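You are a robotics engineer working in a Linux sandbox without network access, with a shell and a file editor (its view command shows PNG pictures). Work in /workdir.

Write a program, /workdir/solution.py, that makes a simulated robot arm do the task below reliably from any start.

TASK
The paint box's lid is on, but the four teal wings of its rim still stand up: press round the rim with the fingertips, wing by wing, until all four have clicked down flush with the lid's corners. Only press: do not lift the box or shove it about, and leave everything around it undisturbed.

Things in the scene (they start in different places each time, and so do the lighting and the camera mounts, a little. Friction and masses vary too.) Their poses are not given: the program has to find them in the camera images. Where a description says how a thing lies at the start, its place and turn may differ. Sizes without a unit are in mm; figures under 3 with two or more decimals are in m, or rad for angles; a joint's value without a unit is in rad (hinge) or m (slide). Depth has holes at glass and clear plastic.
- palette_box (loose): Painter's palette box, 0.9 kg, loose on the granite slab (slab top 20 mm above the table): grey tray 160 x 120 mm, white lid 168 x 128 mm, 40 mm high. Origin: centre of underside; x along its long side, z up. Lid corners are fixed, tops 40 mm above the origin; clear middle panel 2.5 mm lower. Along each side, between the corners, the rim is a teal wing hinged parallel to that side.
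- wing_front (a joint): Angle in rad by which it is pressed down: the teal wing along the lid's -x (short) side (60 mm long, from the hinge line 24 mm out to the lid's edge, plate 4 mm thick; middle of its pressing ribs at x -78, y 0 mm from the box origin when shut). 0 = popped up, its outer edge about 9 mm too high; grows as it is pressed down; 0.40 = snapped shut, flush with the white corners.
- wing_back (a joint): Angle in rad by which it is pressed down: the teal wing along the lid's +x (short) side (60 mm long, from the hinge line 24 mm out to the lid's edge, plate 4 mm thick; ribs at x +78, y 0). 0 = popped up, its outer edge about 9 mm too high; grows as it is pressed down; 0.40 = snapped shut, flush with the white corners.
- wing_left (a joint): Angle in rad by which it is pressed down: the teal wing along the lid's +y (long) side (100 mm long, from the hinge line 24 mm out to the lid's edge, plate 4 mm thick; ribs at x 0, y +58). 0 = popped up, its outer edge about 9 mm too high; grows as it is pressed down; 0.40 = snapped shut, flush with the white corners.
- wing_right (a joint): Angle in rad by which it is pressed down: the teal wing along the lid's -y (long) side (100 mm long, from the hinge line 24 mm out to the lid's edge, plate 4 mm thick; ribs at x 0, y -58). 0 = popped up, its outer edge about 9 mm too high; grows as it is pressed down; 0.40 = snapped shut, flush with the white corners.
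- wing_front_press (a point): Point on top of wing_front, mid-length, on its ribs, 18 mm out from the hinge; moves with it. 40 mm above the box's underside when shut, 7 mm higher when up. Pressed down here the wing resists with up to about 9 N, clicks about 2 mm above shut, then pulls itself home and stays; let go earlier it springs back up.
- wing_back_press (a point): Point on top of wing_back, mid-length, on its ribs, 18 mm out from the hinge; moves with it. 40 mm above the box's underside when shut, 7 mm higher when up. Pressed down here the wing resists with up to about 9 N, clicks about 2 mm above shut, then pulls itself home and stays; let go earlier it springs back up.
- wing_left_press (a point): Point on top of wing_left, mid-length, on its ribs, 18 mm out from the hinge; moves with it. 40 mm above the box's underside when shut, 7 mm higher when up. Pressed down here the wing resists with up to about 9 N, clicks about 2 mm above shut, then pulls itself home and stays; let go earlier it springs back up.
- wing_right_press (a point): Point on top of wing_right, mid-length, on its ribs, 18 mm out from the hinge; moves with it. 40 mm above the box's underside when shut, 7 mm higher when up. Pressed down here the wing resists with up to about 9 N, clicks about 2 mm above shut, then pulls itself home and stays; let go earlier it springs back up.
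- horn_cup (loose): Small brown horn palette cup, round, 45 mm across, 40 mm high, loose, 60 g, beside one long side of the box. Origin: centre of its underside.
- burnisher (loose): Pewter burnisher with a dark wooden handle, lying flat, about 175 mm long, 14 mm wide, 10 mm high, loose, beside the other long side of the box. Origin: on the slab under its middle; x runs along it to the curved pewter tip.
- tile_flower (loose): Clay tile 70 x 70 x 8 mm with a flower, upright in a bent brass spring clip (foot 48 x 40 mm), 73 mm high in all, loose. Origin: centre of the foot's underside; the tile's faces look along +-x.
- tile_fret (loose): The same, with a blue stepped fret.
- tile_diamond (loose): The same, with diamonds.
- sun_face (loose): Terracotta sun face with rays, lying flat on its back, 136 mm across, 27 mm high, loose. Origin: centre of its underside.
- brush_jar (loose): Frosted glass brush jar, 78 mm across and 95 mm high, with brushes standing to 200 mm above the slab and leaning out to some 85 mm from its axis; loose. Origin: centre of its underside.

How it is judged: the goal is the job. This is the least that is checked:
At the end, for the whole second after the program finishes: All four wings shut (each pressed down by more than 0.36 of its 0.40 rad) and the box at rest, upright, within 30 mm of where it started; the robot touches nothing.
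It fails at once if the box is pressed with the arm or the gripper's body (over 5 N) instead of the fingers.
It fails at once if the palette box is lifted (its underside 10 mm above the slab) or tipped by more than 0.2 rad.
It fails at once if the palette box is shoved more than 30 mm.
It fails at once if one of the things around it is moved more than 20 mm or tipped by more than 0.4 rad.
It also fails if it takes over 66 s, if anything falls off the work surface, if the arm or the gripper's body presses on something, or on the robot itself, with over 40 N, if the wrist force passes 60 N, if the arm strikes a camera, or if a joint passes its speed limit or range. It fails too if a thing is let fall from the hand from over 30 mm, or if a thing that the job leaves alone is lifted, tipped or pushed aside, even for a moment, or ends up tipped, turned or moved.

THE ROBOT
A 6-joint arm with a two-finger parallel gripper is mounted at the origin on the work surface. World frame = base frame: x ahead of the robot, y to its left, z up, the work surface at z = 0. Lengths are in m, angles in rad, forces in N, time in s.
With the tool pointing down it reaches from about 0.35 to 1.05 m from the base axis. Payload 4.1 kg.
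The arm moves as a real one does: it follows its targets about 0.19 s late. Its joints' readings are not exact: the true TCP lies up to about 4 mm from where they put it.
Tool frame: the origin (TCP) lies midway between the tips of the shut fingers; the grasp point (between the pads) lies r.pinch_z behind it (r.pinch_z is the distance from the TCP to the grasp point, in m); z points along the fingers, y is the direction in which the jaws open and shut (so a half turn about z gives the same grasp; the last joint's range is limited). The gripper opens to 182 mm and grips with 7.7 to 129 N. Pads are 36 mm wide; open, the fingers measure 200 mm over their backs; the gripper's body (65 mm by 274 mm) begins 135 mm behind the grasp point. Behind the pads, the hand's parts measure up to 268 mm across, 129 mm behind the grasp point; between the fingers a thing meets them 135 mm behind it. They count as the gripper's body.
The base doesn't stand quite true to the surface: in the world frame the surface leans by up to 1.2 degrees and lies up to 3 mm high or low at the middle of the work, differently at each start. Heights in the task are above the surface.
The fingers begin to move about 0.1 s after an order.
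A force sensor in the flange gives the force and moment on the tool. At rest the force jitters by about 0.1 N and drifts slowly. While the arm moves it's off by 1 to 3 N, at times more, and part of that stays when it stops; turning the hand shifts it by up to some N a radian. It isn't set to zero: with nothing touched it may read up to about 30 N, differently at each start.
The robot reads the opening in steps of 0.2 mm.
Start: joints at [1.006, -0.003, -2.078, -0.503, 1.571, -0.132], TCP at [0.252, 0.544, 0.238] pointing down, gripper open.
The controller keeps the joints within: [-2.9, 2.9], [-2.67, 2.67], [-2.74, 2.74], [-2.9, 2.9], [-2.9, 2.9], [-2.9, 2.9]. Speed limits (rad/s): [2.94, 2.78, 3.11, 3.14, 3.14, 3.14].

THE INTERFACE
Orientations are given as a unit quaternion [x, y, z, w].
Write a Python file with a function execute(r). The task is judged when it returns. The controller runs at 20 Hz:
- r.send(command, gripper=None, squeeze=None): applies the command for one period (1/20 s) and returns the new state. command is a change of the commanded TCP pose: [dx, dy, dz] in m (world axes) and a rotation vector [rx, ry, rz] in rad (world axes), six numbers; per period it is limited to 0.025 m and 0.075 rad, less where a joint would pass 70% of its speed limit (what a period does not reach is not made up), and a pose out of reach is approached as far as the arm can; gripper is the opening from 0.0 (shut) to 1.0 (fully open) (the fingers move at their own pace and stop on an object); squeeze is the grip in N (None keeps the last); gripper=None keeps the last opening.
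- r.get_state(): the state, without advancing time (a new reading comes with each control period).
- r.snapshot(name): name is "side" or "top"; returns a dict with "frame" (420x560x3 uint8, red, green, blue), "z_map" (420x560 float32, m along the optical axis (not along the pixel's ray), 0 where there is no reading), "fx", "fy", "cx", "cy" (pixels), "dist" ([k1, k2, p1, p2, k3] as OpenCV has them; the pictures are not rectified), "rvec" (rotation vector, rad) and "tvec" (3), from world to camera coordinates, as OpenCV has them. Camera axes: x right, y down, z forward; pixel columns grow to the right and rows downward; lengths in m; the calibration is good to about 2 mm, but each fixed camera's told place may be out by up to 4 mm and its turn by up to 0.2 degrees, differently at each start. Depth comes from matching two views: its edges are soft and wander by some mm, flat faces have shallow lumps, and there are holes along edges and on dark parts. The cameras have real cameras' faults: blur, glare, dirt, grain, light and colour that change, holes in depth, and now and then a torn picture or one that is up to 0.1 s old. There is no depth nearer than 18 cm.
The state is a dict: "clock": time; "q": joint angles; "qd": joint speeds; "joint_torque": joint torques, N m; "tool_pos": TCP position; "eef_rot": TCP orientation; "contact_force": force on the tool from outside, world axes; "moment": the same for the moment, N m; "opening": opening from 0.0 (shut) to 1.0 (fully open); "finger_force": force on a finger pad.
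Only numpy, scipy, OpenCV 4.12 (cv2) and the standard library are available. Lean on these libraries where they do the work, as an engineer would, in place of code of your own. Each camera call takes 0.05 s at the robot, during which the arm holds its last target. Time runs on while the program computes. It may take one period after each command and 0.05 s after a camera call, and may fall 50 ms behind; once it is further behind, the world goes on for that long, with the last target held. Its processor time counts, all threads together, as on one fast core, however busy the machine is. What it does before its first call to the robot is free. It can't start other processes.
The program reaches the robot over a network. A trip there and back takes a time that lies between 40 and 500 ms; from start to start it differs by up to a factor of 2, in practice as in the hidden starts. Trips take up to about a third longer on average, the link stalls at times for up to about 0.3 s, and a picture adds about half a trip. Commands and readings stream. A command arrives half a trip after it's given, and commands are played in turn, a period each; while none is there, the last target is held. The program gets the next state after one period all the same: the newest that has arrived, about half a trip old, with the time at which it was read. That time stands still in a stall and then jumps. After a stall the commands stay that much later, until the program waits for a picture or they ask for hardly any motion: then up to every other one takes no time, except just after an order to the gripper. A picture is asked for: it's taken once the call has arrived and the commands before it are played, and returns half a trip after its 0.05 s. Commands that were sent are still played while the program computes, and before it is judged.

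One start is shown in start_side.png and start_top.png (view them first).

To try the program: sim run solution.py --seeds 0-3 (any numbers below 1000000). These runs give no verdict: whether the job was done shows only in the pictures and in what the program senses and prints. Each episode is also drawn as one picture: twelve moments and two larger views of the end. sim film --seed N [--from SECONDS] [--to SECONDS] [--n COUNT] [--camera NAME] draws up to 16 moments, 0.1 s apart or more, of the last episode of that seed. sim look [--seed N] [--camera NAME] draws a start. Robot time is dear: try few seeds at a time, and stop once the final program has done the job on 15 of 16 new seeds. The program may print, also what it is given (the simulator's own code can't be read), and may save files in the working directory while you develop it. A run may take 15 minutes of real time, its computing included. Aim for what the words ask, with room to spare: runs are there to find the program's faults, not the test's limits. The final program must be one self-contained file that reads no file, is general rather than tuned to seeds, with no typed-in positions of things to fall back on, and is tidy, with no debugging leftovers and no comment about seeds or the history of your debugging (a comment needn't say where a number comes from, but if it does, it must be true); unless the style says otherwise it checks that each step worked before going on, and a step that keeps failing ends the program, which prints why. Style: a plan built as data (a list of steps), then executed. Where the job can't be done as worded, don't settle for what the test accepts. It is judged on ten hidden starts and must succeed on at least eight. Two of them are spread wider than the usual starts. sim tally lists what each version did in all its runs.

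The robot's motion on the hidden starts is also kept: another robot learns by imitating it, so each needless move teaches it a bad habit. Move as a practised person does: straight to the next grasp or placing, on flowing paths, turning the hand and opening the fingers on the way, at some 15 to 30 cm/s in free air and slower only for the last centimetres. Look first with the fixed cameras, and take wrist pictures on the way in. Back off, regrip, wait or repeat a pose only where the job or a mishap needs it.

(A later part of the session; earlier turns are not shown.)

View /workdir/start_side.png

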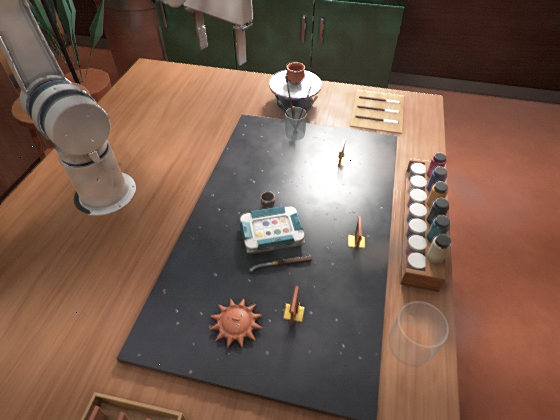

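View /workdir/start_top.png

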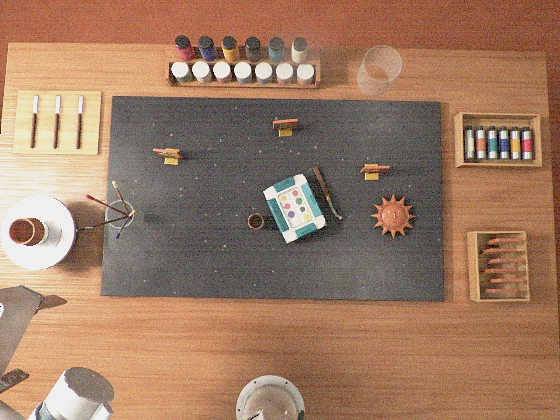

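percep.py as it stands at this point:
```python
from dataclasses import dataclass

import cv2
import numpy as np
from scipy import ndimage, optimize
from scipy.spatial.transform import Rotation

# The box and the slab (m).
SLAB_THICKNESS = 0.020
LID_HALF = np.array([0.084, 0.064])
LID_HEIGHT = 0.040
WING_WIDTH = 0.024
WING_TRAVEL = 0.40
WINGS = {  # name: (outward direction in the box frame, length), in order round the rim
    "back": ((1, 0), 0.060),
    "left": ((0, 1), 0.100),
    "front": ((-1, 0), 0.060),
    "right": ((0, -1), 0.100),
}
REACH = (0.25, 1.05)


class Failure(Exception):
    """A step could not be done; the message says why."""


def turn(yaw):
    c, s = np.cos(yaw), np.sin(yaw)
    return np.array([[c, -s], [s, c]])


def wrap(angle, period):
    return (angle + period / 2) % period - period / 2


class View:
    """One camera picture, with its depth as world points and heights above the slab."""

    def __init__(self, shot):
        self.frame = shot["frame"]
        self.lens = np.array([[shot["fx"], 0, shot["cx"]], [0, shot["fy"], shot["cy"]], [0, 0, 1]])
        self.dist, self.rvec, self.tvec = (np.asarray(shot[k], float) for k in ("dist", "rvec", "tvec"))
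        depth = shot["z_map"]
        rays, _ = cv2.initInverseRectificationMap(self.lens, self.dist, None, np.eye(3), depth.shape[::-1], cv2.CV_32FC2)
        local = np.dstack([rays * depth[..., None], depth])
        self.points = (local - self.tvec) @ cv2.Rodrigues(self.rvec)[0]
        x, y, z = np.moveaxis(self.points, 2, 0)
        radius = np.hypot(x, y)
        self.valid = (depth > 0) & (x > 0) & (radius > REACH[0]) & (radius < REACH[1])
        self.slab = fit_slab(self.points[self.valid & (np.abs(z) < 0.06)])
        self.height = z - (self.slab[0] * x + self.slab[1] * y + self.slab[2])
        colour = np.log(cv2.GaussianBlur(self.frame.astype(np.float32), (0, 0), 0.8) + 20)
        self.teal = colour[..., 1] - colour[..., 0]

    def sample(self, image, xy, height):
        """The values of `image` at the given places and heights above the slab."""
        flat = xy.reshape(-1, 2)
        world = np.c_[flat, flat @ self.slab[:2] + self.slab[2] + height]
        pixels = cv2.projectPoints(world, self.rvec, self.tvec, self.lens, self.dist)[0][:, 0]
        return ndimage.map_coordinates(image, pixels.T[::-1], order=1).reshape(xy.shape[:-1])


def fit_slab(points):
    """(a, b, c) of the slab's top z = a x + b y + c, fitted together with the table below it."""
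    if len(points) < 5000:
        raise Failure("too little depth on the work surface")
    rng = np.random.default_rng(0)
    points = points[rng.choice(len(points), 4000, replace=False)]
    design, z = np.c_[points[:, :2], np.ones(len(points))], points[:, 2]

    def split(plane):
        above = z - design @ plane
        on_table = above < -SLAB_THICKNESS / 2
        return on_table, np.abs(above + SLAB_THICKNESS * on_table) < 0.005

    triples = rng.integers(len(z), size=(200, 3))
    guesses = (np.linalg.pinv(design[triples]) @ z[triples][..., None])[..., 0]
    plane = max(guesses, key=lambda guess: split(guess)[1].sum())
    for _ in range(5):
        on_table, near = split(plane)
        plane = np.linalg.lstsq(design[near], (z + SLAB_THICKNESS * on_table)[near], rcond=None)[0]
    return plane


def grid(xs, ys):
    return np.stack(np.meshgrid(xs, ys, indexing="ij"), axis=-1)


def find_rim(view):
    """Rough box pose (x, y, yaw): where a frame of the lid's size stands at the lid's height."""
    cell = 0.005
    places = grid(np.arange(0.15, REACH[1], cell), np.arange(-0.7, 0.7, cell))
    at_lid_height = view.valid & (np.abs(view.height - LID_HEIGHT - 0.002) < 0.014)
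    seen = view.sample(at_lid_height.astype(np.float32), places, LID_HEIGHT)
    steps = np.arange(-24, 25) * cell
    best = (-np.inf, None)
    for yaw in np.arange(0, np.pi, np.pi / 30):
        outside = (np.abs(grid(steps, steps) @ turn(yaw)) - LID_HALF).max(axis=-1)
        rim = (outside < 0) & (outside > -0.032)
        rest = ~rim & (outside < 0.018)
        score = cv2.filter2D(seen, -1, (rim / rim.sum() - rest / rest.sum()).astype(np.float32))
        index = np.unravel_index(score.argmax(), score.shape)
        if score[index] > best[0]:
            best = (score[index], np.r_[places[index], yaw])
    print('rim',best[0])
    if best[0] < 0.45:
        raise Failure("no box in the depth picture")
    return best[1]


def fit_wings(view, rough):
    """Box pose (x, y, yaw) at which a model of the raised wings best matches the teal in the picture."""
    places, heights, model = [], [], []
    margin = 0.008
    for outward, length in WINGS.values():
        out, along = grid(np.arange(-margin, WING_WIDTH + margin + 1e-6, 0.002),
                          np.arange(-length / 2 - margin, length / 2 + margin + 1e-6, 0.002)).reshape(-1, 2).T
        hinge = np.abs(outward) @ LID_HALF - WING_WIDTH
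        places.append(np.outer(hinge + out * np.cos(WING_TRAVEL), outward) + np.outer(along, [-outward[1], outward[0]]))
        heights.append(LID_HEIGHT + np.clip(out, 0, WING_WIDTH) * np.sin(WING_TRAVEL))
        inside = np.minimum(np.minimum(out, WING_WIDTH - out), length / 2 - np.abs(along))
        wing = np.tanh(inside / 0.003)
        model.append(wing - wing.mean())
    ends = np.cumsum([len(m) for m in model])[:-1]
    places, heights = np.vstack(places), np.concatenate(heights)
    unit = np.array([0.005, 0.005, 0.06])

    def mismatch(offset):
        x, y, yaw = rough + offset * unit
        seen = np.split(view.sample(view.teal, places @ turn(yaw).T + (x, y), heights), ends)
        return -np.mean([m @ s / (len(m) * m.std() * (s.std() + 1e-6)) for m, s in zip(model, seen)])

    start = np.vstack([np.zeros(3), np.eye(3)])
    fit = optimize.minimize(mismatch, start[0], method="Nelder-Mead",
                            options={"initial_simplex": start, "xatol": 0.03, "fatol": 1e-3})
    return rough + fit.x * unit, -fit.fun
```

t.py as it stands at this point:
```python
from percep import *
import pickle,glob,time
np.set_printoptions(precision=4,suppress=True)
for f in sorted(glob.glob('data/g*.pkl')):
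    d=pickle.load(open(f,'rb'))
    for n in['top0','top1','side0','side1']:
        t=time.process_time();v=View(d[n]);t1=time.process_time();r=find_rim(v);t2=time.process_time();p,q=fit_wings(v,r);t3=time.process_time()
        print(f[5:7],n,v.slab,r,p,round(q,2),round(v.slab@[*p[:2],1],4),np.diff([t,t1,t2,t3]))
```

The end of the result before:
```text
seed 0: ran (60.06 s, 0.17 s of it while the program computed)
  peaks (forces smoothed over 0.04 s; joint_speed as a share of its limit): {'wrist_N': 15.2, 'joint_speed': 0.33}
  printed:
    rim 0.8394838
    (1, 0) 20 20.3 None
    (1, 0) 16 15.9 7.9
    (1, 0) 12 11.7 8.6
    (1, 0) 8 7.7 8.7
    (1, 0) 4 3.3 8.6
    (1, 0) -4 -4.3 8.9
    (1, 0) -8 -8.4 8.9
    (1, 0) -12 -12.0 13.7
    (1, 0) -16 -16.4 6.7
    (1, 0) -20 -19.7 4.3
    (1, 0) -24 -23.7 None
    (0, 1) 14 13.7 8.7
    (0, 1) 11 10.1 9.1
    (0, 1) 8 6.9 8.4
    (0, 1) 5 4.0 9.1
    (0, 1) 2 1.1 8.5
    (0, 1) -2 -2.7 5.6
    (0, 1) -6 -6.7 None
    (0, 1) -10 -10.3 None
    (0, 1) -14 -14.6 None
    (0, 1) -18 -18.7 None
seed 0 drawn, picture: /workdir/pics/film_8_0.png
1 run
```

```bash
cd /workdir; python3 - <<'E'
p=open('percep.py').read()
body=p[p.index("class Failure"):].replace("    print('rim',best[0])\n","")
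body=body.replace("heights.append(LID_HEIGHT + np.clip","heights.append(LID_HEIGHT - WING_THICKNESS / 2 + np.clip")
body=body.replace('''    """Box pose (x, y, yaw) at which a model of the raised wings best matches the teal in the picture."""''','''    """Box pose (x, y, yaw) at which the raised wings best match the picture's teal, and that correlation."""''')
g='''def grid(xs, ys):
    return np.stack(np.meshgrid(xs, ys, indexing="ij"), axis=-1)


'''
body=body.replace(g,'').replace("class View:",g+"# ---------------------------------------------------------------- seeing\n\nclass View:")
body=body.replace('''        self.frame = shot["frame"]\n''','').replace('self.frame.astype','shot["frame"].astype')
head='''"""Press the four wings of the paint box's lid shut, one after the other, with the shut fingertips.

The fixed cameras give the box's pose and the tall things to keep clear of. From these a list of
steps is planned, then executed. Each press is checked by touch: the wing must give way and the
fingertips must come to a firm stop at the level of the lid.
"""
from dataclasses import dataclass

import cv2
import numpy as np
from scipy import ndimage, optimize
from scipy.spatial.transform import Rotation

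# The scene (m, rad). Heights are above the slab.
SLAB_THICKNESS = 0.020
LID_HALF = np.array([0.084, 0.064])
LID_HEIGHT = 0.040
WING_WIDTH = 0.024
WING_THICKNESS = 0.004
WING_TRAVEL = 0.40
WING_RISE = WING_WIDTH * np.sin(WING_TRAVEL)
RIB_INSET = 0.006
WINGS = {  # name: (outward direction in the box frame, length), in order round the rim
    "back": ((1, 0), 0.060),
    "left": ((0, 1), 0.100),
    "front": ((-1, 0), 0.060),
    "right": ((0, -1), 0.100),
}
JAR_HEIGHT = 0.095
BRUSH_HEIGHT = 0.200

# The robot (m, s).
PERIOD = 0.05
REACH = (0.25, 1.05)
FINGER_HALF = np.array([0.018, 0.012])
FINGER_STROKE = 0.091
BODY_HALF = np.array([0.033, 0.137])
BODY_ABOVE_TCP = 0.140
UP = np.array([0.0, 0.0, 1.0])

# Free motion.
SPEED = 0.28
ACCELERATION = 0.6
TURN_RATE = 1.1
CLEARANCE = 0.030
BUMP_FORCE = 25.0

# Pressing.
PRESS_SPEED = 0.025
CREEP_SPEED = 0.005
LEVEL_DOUBT = 0.008  # how far the lid may be from its height as seen, until it has been touched
LEAD = 0.0055  # how far the target may run ahead of the fingertips while that doubt lasts
OVERDRIVE = 0.002  # how far below the lid's level the target is set to seat a wing
TOUCH_FORCE = 3.5
FIRM_FORCE = 12.5
MAX_FORCE = 25.0
MIN_GIVE = 0.004
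PRESS_TIMEOUT = 5.0
TRIES = 3


'''
tail='''

@dataclass
class Scene:
    centre: np.ndarray  # of the box, (x, y)
    yaw: float
    slab: np.ndarray  # z = a x + b y + c
    obstacles: np.ndarray  # rows of (x, y, top z, radius)

    def rib(self, wing, shift=0.0):
        """Where to press `wing`, at its height when shut; `shift` moves the point outward."""
        xy = self.centre + turn(self.yaw) @ (np.array(WINGS[wing][0]) * (LID_HALF - RIB_INSET + shift))
        return np.r_[xy, self.slab @ np.r_[xy, 1] + LID_HEIGHT]


def tall_things(view, pose, slab, hand):
    """Columns (x, y, top z, radius) for whatever stands higher than the box, bar the robot's own hand."""
    tall = view.valid & (view.height > LID_HEIGHT + 0.015) & (view.height < BRUSH_HEIGHT + 0.015)
    labels, _ = ndimage.label(tall, np.ones((3, 3)))
    tall &= np.bincount(labels.ravel())[labels] >= 4
    xy, height = view.points[tall][:, :2], view.height[tall]
    off_box = (np.abs((xy - pose[:2]) @ turn(pose[2])) - LID_HALF).max(axis=1) > 0.012
    keep = off_box & (np.linalg.norm(xy - hand[:2], axis=1) > BODY_HALF[1])
    # Depth rounds off thin things and misses glass, so each is taken at the greatest height it can have.
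    cells = np.unique(np.c_[np.round(xy / 0.008) * 0.008, height > JAR_HEIGHT + 0.01][keep], axis=0)
    xy, brush = cells[:, :2], cells[:, 2] > 0
    top = xy @ slab[:2] + slab[2] + np.where(brush, BRUSH_HEIGHT, JAR_HEIGHT)
    return np.c_[xy, top, np.where(brush, 0.015, 0.0)]


def look(r):
    """Locate the box with both fixed cameras; settle for one only if the other keeps failing."""
    hand = r.get_state()["tool_pos"]
    scene, why = None, "the wings are not where the depth shows the box"
    for _ in range(TRIES):
        try:
            views = [View(r.snapshot(name)) for name in ("top", "side")]
            rough = find_rim(views[0])
        except Failure as failure:
            why = str(failure)
            continue
        poses, matches = (np.array(column) for column in zip(*(fit_wings(view, rough) for view in views)))
        good = (matches > 0.45) & (np.linalg.norm(poses[:, :2] - rough[:2], axis=1) < (0.008, 0.020))
        if good.any():
            pose = np.average(poses, axis=0, weights=good * (0.6, 0.4))
            slab = np.mean([view.slab for view in views], axis=0)
            obstacles = np.vstack([tall_things(view, pose, slab, hand) for view in views])
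            scene = Scene(pose[:2], pose[2], slab, obstacles)
        if good.all():
            break
    if scene is None:
        raise Failure(f"cannot locate the box: {why}")
    return scene


# ---------------------------------------------------------------- planning

@dataclass
class Step:
    action: str  # "reach", "hop", "press" or "withdraw"
    wing: str = None
    via: np.ndarray = None  # reach: the path's two control points
    yaw: float = None  # reach: the hand's turn on arrival


def bezier(start, first, second, end, count=200):
    t = np.linspace(0, 1, count)[:, None]
    return (1 - t) ** 3 * start + 3 * t * (1 - t) ** 2 * first + 3 * t ** 2 * (1 - t) * second + t ** 3 * end


def arc_length(path):
    return np.r_[0, np.cumsum(np.linalg.norm(np.diff(path, axis=0), axis=1))]


def clearance(obstacles, position, yaw, opening=0.0):
    """Least distance from the hand, pointing down, to the obstacles."""
    local = np.abs((obstacles[:, :2] - position[:2]) @ turn(yaw))
    least = np.inf
    for half, rise in ((FINGER_HALF + (0, FINGER_STROKE * opening), 0.0), (BODY_HALF, BODY_ABOVE_TCP)):
        gaps = np.c_[local - half, position[2] + rise - obstacles[:, 2]].clip(min=0)
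        least = np.min(np.linalg.norm(gaps, axis=1) - obstacles[:, 3], initial=least)
    return least


def first_clear(options, room, what):
    """The first option with ample room, else the one with the most."""
    rooms = []
    for option in options:
        rooms.append(room(option))
        if rooms[-1] >= CLEARANCE:
            return option
    if max(rooms) <= 0:
        raise Failure(f"no room for {what}")
    return options[int(np.argmax(rooms))]


def hover_height(doubt):
    """Height above the lid at which free motion ends and the press begins."""
    return WING_RISE + 0.005 + 0.75 * doubt


def make_plan(scene, start, start_yaw):
    """Reach to the nearest wing, then go round the rim with the hand held at one turn."""
    names = list(WINGS)
    nearest = min(range(4), key=lambda i: np.linalg.norm(scene.rib(names[i]) - start))
    order = names[nearest:] + names[:nearest]
    ribs = np.array([scene.rib(name) for name in order])

    # Pads along the box's long side keep the fingertips furthest from the things beside it.
    # Of the two such turns, take the one that shares the turning between hand and last joint.
    swing = np.arctan2(scene.centre[1], scene.centre[0]) - np.arctan2(start[1], start[0])
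    easy = start_yaw + swing / 2
    yaws = [easy + wrap(scene.yaw + skew - easy, np.pi) for skew in sorted(np.radians(range(-75, 91, 15)), key=abs)]
    circuit = np.linspace(ribs[:-1], ribs[1:], 4).reshape(-1, 3)
    yaw = first_clear(yaws, lambda yaw: min(clearance(scene.obstacles, p, yaw) for p in circuit),
                      "the hand over the box")

    end = ribs[0] + hover_height(LEVEL_DOUBT) * UP
    ahead = (end - start) * (1, 1, 0)
    vias = [np.array([start + 0.4 * ahead + lift * UP, end + (0.09 + 1.5 * lift) * UP])
            for lift in (0.0, 0.03, 0.06, 0.09, 0.12, 0.16)]

    def room_on_way(via):
        path = bezier(start, *via, end, 40)
        gone = arc_length(path)
        return min(clearance(scene.obstacles, p, start_yaw + (yaw - start_yaw) * s / gone[-1], max(0, 1 - s / 0.25))
                   for p, s in zip(path[:-2], gone))

    plan = [Step("reach", order[0], first_clear(vias, room_on_way, "the way to the box"), yaw), Step("press", order[0])]
    for wing in order[1:]:
        plan += [Step("hop", wing), Step("press", wing)]
    return plan + [Step("withdraw")]


# ---------------------------------------------------------------- acting

class Arm:
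    """Sends absolute targets with the fingers shut, and keeps the readings that come back."""

    def __init__(self, r):
        self.r = r
        self.readings = [r.get_state()]
        self.target = np.array(self.state["tool_pos"])
        self.rotation = Rotation.from_quat(self.state["eef_rot"])
        x_axis = self.rotation.apply([1, 0, 0])
        self.yaw = np.arctan2(x_axis[1], x_axis[0])

    @property
    def state(self):
        return self.readings[-1]

    def send(self, target, yaw):
        """Command one period; True if a new reading came back."""
        rotation = Rotation.from_euler("xz", [np.pi, yaw])
        state = self.r.send(np.r_[target - self.target, (rotation * self.rotation.inv()).as_rotvec()], gripper=0.0)
        self.target, self.rotation, self.yaw = target, rotation, yaw
        fresh = state["clock"] > self.state["clock"]
        if fresh:
            self.readings.append(state)
        return fresh

    def follow(self, path, yaw, end_speed):
        """Run along `path`, speeding up and slowing down evenly, and turn the hand to `yaw` on the way."""
        gone, start_yaw = arc_length(path), self.yaw
        top = min(SPEED, TURN_RATE * gone[-1] / (abs(yaw - start_yaw) + 1e-6))
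        speed = np.sqrt(np.minimum(2 * ACCELERATION * gone, end_speed ** 2 + 2 * ACCELERATION * (gone[-1] - gone)))
        speed = speed.clip(max=top)
        times = np.r_[0, np.cumsum(2 * np.diff(gone) / (speed[1:] + speed[:-1]))]
        poses = np.c_[path, start_yaw + (yaw - start_yaw) * gone / gone[-1]]
        ticks = np.linspace(0, times[-1], int(np.ceil(times[-1] / PERIOD)) + 1)[1:]
        for pose in np.column_stack([np.interp(ticks, times, column) for column in poses.T]):
            self.send(pose[:3], pose[3])
            yield self.state

    def free_force(self, above):
        """The vertical force that the sensor lately showed with the fingertips higher than `above`."""
        return np.median([s["contact_force"][2] for s in self.readings if s["tool_pos"][2] > above][-8:])


class Job:
    """Executes the steps, and learns the lid's true level from the wings it has shut."""

    def __init__(self, arm, scene):
        self.arm, self.scene = arm, scene
        self.level_errors = []

    @property
    def doubt(self):
        return 0.0 if self.level_errors else LEVEL_DOUBT

    def aim(self, wing, shift=0.0):
        return self.scene.rib(wing, shift) + (self.level_errors[-1] if self.level_errors else 0.0) * UP

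    def travel(self, path, yaw, end_speed):
        """A free move, given up if the hand strikes something once it is clear of the lid."""
        arm = self.arm
        clear = self.scene.rib("back")[2] + WING_RISE + 2 * LEVEL_DOUBT
        rest = next(s["contact_force"] for s in reversed(arm.readings) if s["tool_pos"][2] > clear)
        for state in arm.follow(path, yaw, end_speed):
            if state["tool_pos"][2] > clear and np.linalg.norm(state["contact_force"] - rest) > BUMP_FORCE:
                raise Failure("the hand struck something on its way")

    def reach(self, step):
        end = self.aim(step.wing) + hover_height(self.doubt) * UP
        self.travel(bezier(self.arm.target, *step.via, end), step.yaw, PRESS_SPEED)

    def hop(self, step, shift=0.0):
        start, end = self.arm.target, self.aim(step.wing, shift) + hover_height(self.doubt) * UP
        self.travel(bezier(start, start + 0.04 * UP, end + 0.018 * UP, end), self.arm.yaw, PRESS_SPEED)

    def press(self, step):
        """Shut one wing; if that is not felt to work, try again further in or out."""
        shift = 0.0
        for attempt in range(TRIES):
            if attempt:
                self.hop(step, shift)
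            aim = self.aim(step.wing, shift)
            stop, give = self.push_down(aim)
            if stop is None:
                why, shift = "the fingertips met no firm stop", shift - 0.010
            elif give >= MIN_GIVE or (self.level_errors and abs(stop - aim[2]) < 0.0015):
                self.level_errors.append(stop - self.scene.rib(step.wing)[2])
                print(f"wing_{step.wing} shut: gave {1e3 * give:.1f} mm, "
                      f"stopped {1e3 * (stop - aim[2]):+.1f} mm from the expected level")
                return
            else:
                why, shift = "it did not give way", shift + 0.007
            print(f"wing_{step.wing}: {why}")
        raise Failure(f"wing_{step.wing} is not shut after {TRIES} tries: {why}")

    def push_down(self, aim):
        """Press straight down to a firm stop. Returns its height (None without one) and how far the wing gave.

        Readings come late and the arm is stiff, so the target never waits for the force to stop it:
        it goes only a little below the lid's level, and creeps on from there once the arm is at rest.
        """
        arm, doubt = self.arm, self.doubt
        wing_top = aim[2] + WING_RISE + doubt
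        lowest = aim[2] - 1.5 * doubt - 0.005
        floor = (lowest if doubt else aim[2]) - OVERDRIVE
        touched_at = None
        for _ in range(int(PRESS_TIMEOUT / PERIOD)):
            height = max(arm.target[2] - PRESS_SPEED * PERIOD, floor)
            if doubt:
                height = max(height, min(arm.state["tool_pos"][2] - LEAD, aim[2] + doubt - OVERDRIVE, arm.target[2]))
            if not arm.send(np.r_[aim[:2], height], arm.yaw):
                continue
            before, now = arm.readings[-2:]
            z_before, z = before["tool_pos"][2], now["tool_pos"][2]
            if z > wing_top + 0.003 or z > z_before + 0.0003 or np.linalg.norm(now["tool_pos"][:2] - aim[:2]) > 0.015:
                continue
            if now["opening"] > 0.05:
                raise Failure("the fingers did not shut")
            force = now["contact_force"][2] - arm.free_force(wing_top + 0.001)
            resting = z_before - z < 0.0025 * (now["clock"] - before["clock"])
            if touched_at is None and force > TOUCH_FORCE:
                touched_at = z
                if doubt:
                    floor = max(floor, z_before - WING_RISE - OVERDRIVE)
            if force > MAX_FORCE or (resting and force > FIRM_FORCE):
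                return z, touched_at - z
            if z < lowest:
                break
            if resting and height <= floor:
                floor -= CREEP_SPEED * PERIOD
        return None, 0.0

    def withdraw(self, step=None):
        arm = self.arm
        end = arm.target + 0.06 * UP
        for _ in arm.follow(np.linspace(arm.target, end, 100), arm.yaw, 0.0):
            pass
        for _ in range(40):
            if arm.state["tool_pos"][2] > end[2] - 0.03:
                return
            arm.send(end, arm.yaw)
        raise Failure("the hand did not come clear of the box")


def execute(r):
    try:
        scene = look(r)
        arm = Arm(r)
        plan = make_plan(scene, arm.target, arm.yaw)
        job = Job(arm, scene)
        for step in plan:
            try:
                getattr(job, step.action)(step)
            except Failure:
                if step.action != "withdraw":
                    job.withdraw()
                raise
        print("all four wings are shut")
    except Failure as failure:
        print(f"stopped: {failure}")
'''
open('solution.py','w').write(head+body.rstrip('\n')+'\n'+tail)
E
cat > t2.py <<'E'
from solution import *
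import pickle,glob,time
np.set_printoptions(precision=3,suppress=True)
class R:
    def __init__(s,d):s.d=d
    def get_state(s):return s.d['s']
    def snapshot(s,n):return s.d[n+'0']
ims=[]
for f in sorted(glob.glob('data/g*.pkl')):
    r=R(pickle.load(open(f,'rb')));t=time.time();sc=look(r);a=Arm(r);t1=time.time();pl=make_plan(sc,a.target,a.yaw)
    print(sc.centre,sc.yaw,len(sc.obstacles),a.yaw,pl[0],t1-t,time.time()-t1)
    im=np.zeros((550,750,3),np.uint8);px=lambda p:(int(375-p[1]*450),int(520-p[0]*450))
    for o in sc.obstacles:cv2.circle(im,px(o),1,(0,0,255) if o[3] else (0,255,0),-1)
    for w in WINGS:cv2.circle(im,px(sc.rib(w)),3,(255,255,0),-1)
    for p in bezier(a.target,*pl[0].via,sc.rib(pl[0].wing),30):cv2.circle(im,px(p),2,(255,255,255),-1)
    ims.append(im)
cv2.imwrite('a.png',np.vstack([np.hstack(ims[:3]),np.hstack(ims[3:6])]))
E
python3 t2.py
```

View /workdir/a.png

```text
[ 0.489 -0.093] 1.1434599540789119 1559 1.1369906280189552 Step(action='reach', wing='back', via=array([[ 0.36 ,  0.317,  0.238],
       [ 0.522, -0.022,  0.164]]), yaw=np.float64(1.1434599540789119)) 0.4850623607635498 0.010197877883911133
[0.537 0.055] 1.062394083908981 1614 1.1370007686752948 Step(action='reach', wing='left', via=array([[0.346, 0.36 , 0.238],
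       [0.487, 0.084, 0.17 ]]), yaw=np.float64(1.062394083908981)) 0.5594923496246338 0.01043558120727539
[0.484 0.208] 2.679820544553076 1685 1.1370094018506618 Step(action='reach', wing='back', via=array([[0.317, 0.424, 0.238],
       [0.414, 0.243, 0.168]]), yaw=np.float64(-0.46177210903671706)) 0.48083996772766113 0.0497894287109375
[0.49  0.028] 2.2232473511475037 1696 1.1370059913164732 Step(action='reach', wing='back', via=array([[0.328, 0.363, 0.238],
       [0.443, 0.09 , 0.176]]), yaw=np.float64(-0.9183453024422895)) 0.49895358085632324 0.010195016860961914
[ 0.652 -0.103] 1.1839974986871793 1707 1.1370085558996714 Step(action='reach', wing='left', via=array([[ 0.391,  0.294,  0.238],
       [ 0.598, -0.081,  0.172]]), yaw=np.float64(1.1839974986871793)) 0.5478494167327881 0.013739824295043945
[0.45  0.237] 0.14181716746866216 1698 1.137008389332653 Step(action='reach', wing='left', via=array([[0.328, 0.444, 0.238],
       [0.441, 0.295, 0.173]]), yaw=np.float64(0.14181716746866213)) 0.5168247222900391 0.06061220169067383
```

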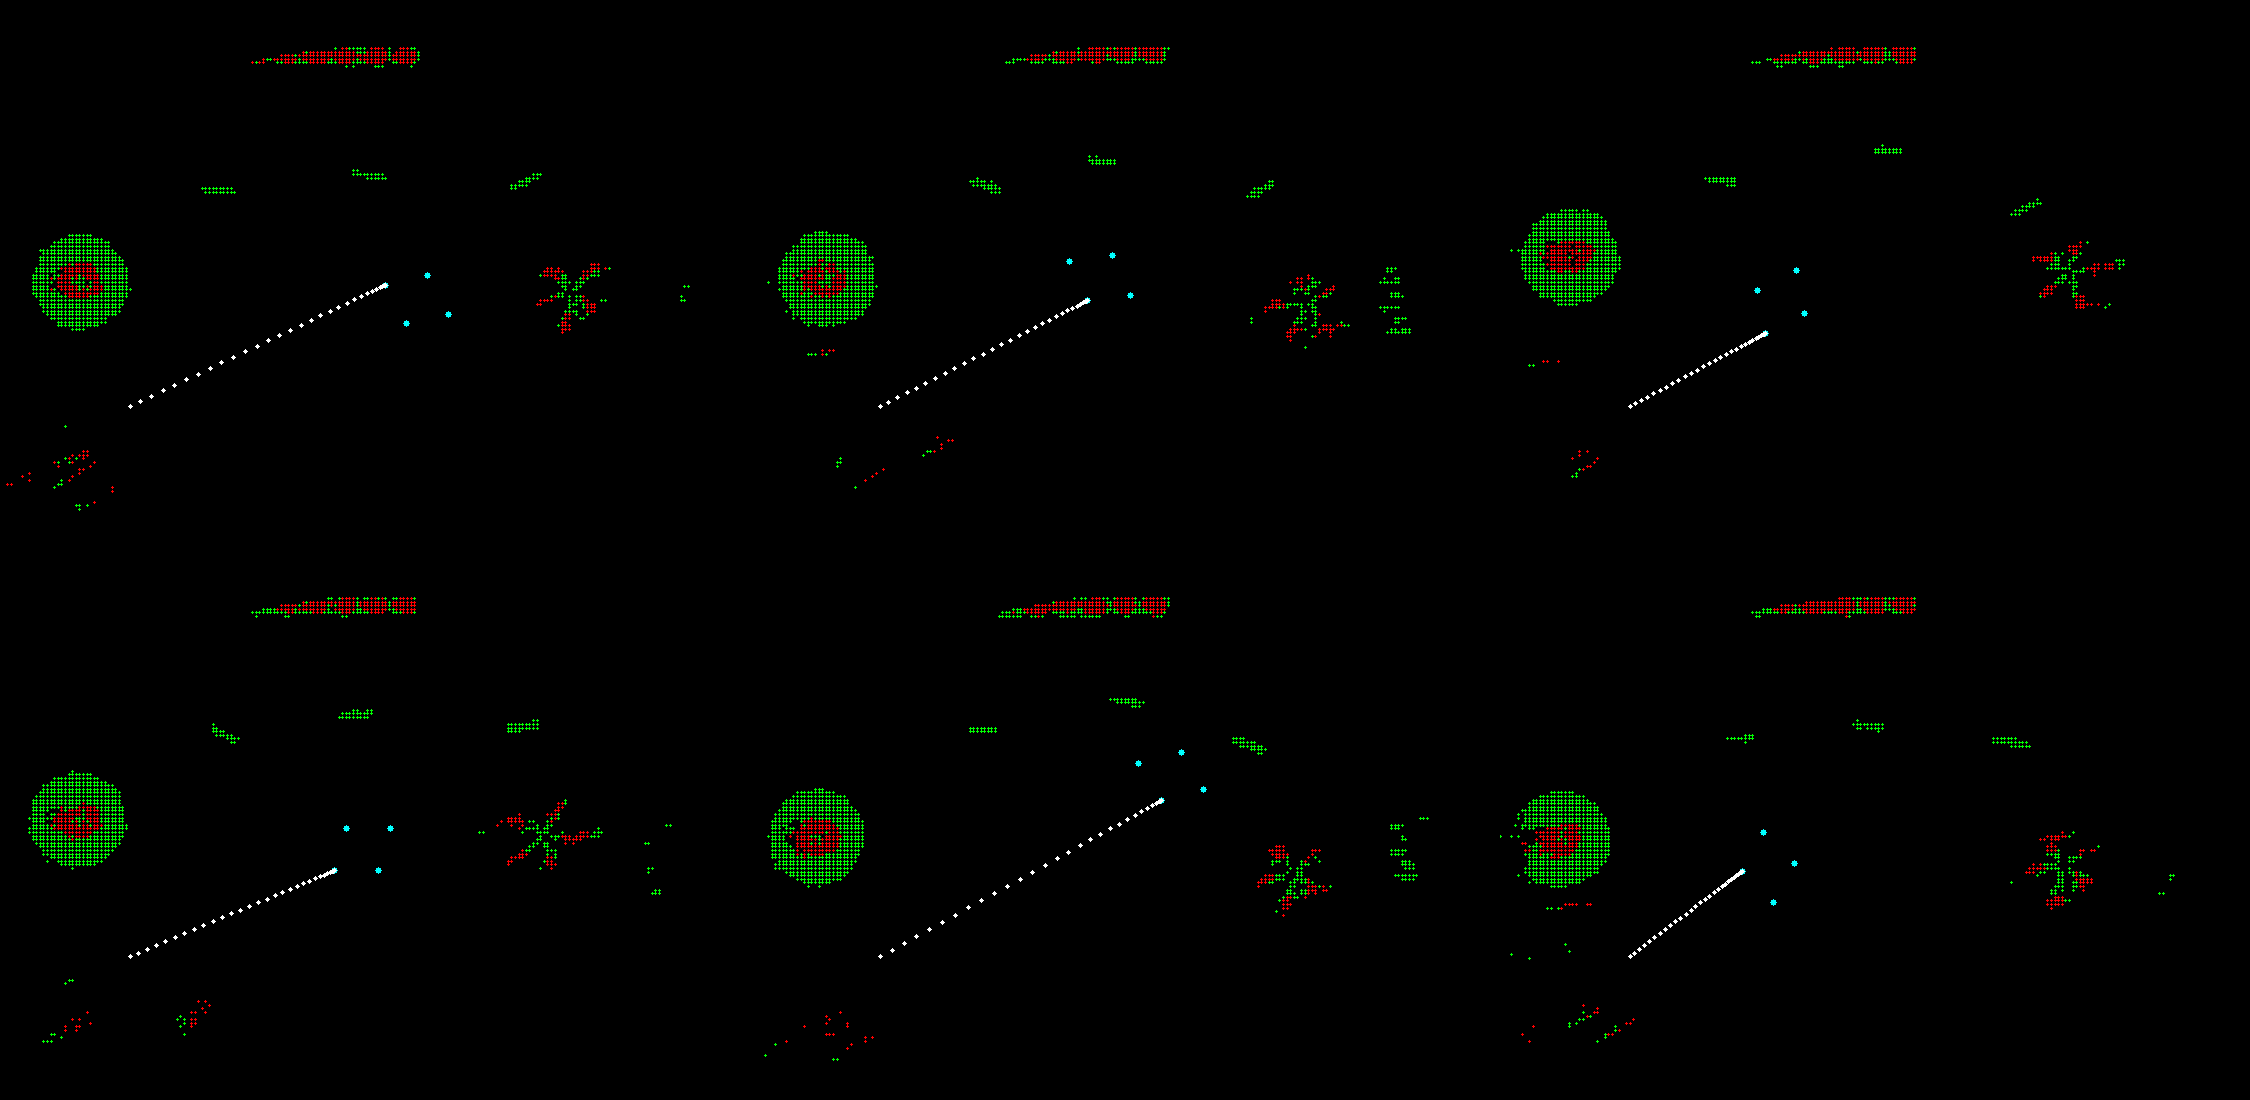

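```bash
cd /workdir; python3 - <<'E'
s=open('solution.py').read()
s=s.replace('''        self.valid = (depth > 0) & (x > 0) & (radius > REACH[0]) & (radius < REACH[1])
''','''        # Only the robot stands well above the brushes; the depth smears round its outline.
        robot = cv2.dilate(((depth > 0) & (z > BRUSH_HEIGHT + 0.07)).astype(np.uint8), np.ones((15, 15))) > 0
        self.valid = (depth > 0) & ~robot & (x > 0) & (radius > REACH[0]) & (radius < REACH[1])
''')
open('solution.py','w').write(s)
E
python3 t2.py >/dev/null; cp a.png b.png
cat > wrap.txt <<'E'

_execute=execute
def execute(r):
    import pickle
    log=[];shots=[]
    class W:
        def get_state(s):return r.get_state()
        def snapshot(s,n):
            shots.append(r.snapshot(n));return shots[-1]
        def send(s,c,**k):
            st=r.send(c,**k);log.append(dict(st,c=np.array(c)));return st
    w=W();s0=r.get_state();_execute(w)
    print('done at',r.get_state()['clock'])
    a=Arm(r)
    p=a.target.copy()
    for _ in a.follow(bezier(p,p+[0,0,.25],s0['tool_pos']+[0,0,.1],s0['tool_pos']+[0,0,.05]),a.yaw,0):pass
    end=[r.snapshot('top'),r.snapshot('side')]
    name='data/r%d.pkl'%int(abs(shots[0]['tvec'][0])*1e6);print(name)
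    pickle.dump((s0,log,shots,end),open(name,'wb'))
E
cat solution.py wrap.txt > dev.py; sim run dev.py --seeds 6-9
```

View /workdir/b.png

```text
seed 6: ran (16.76 s, 0.23 s of it while the program computed)
  peaks (forces smoothed over 0.04 s; joint_speed as a share of its limit): {'wrist_N': 26.62, 'joint_speed': 0.23}
  printed:
    wing_back shut: gave 8.6 mm, stopped +3.0 mm from the expected level
    wing_left shut: gave 8.5 mm, stopped -0.2 mm from the expected level
    wing_front shut: gave 8.3 mm, stopped +0.5 mm from the expected level
    wing_right shut: gave 8.2 mm, stopped -0.1 mm from the expected level
    all four wings are shut
    done at 11.9917
    data/r26666.pkl
seed 7: ran (17.03 s, 0.25 s of it while the program computed)
  peaks (forces smoothed over 0.04 s; joint_speed as a share of its limit): {'wrist_N': 22.6, 'joint_speed': 0.29}
  printed:
    wing_back shut: gave 9.1 mm, stopped +2.3 mm from the expected level
    wing_left shut: gave 8.0 mm, stopped -0.3 mm from the expected level
    wing_front shut: gave 8.3 mm, stopped +0.2 mm from the expected level
    wing_right shut: gave 8.4 mm, stopped +0.3 mm from the expected level
    all four wings are shut
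    done at 12.6083
    data/r10000.pkl
seed 8: ran (17.22 s, 0.19 s of it while the program computed)
  peaks (forces smoothed over 0.04 s; joint_speed as a share of its limit): {'wrist_N': 30.78, 'joint_speed': 0.2}
  printed:
    wing_left shut: gave 8.4 mm, stopped +2.7 mm from the expected level
    wing_front shut: gave 8.7 mm, stopped -0.4 mm from the expected level
    wing_right shut: gave 8.6 mm, stopped +0.5 mm from the expected level
    wing_back shut: gave 8.4 mm, stopped +0.4 mm from the expected level
    all four wings are shut
    done at 12.4833
    data/r39249.pkl
seed 9: ran (17.42 s, 0.21 s of it while the program computed)
  peaks (forces smoothed over 0.04 s; joint_speed as a share of its limit): {'wrist_N': 24.72, 'joint_speed': 0.27}
  printed:
    wing_back shut: gave 8.1 mm, stopped +4.0 mm from the expected level
    wing_left shut: gave 8.3 mm, stopped -0.1 mm from the expected level
    wing_front shut: gave 8.9 mm, stopped +0.7 mm from the expected level
    wing_right shut: gave 8.7 mm, stopped -0.1 mm from the expected level
    all four wings are shut
    done at 12.2917
    data/r4712.pkl
seed 6 drawn, picture: /workdir/pics/film_12_6.png
seed 7 drawn, picture: /workdir/pics/film_12_7.png
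seed 8 drawn, picture: /workdir/pics/film_12_8.png
seed 9 drawn, picture: /workdir/pics/film_12_9.png
4 run
```

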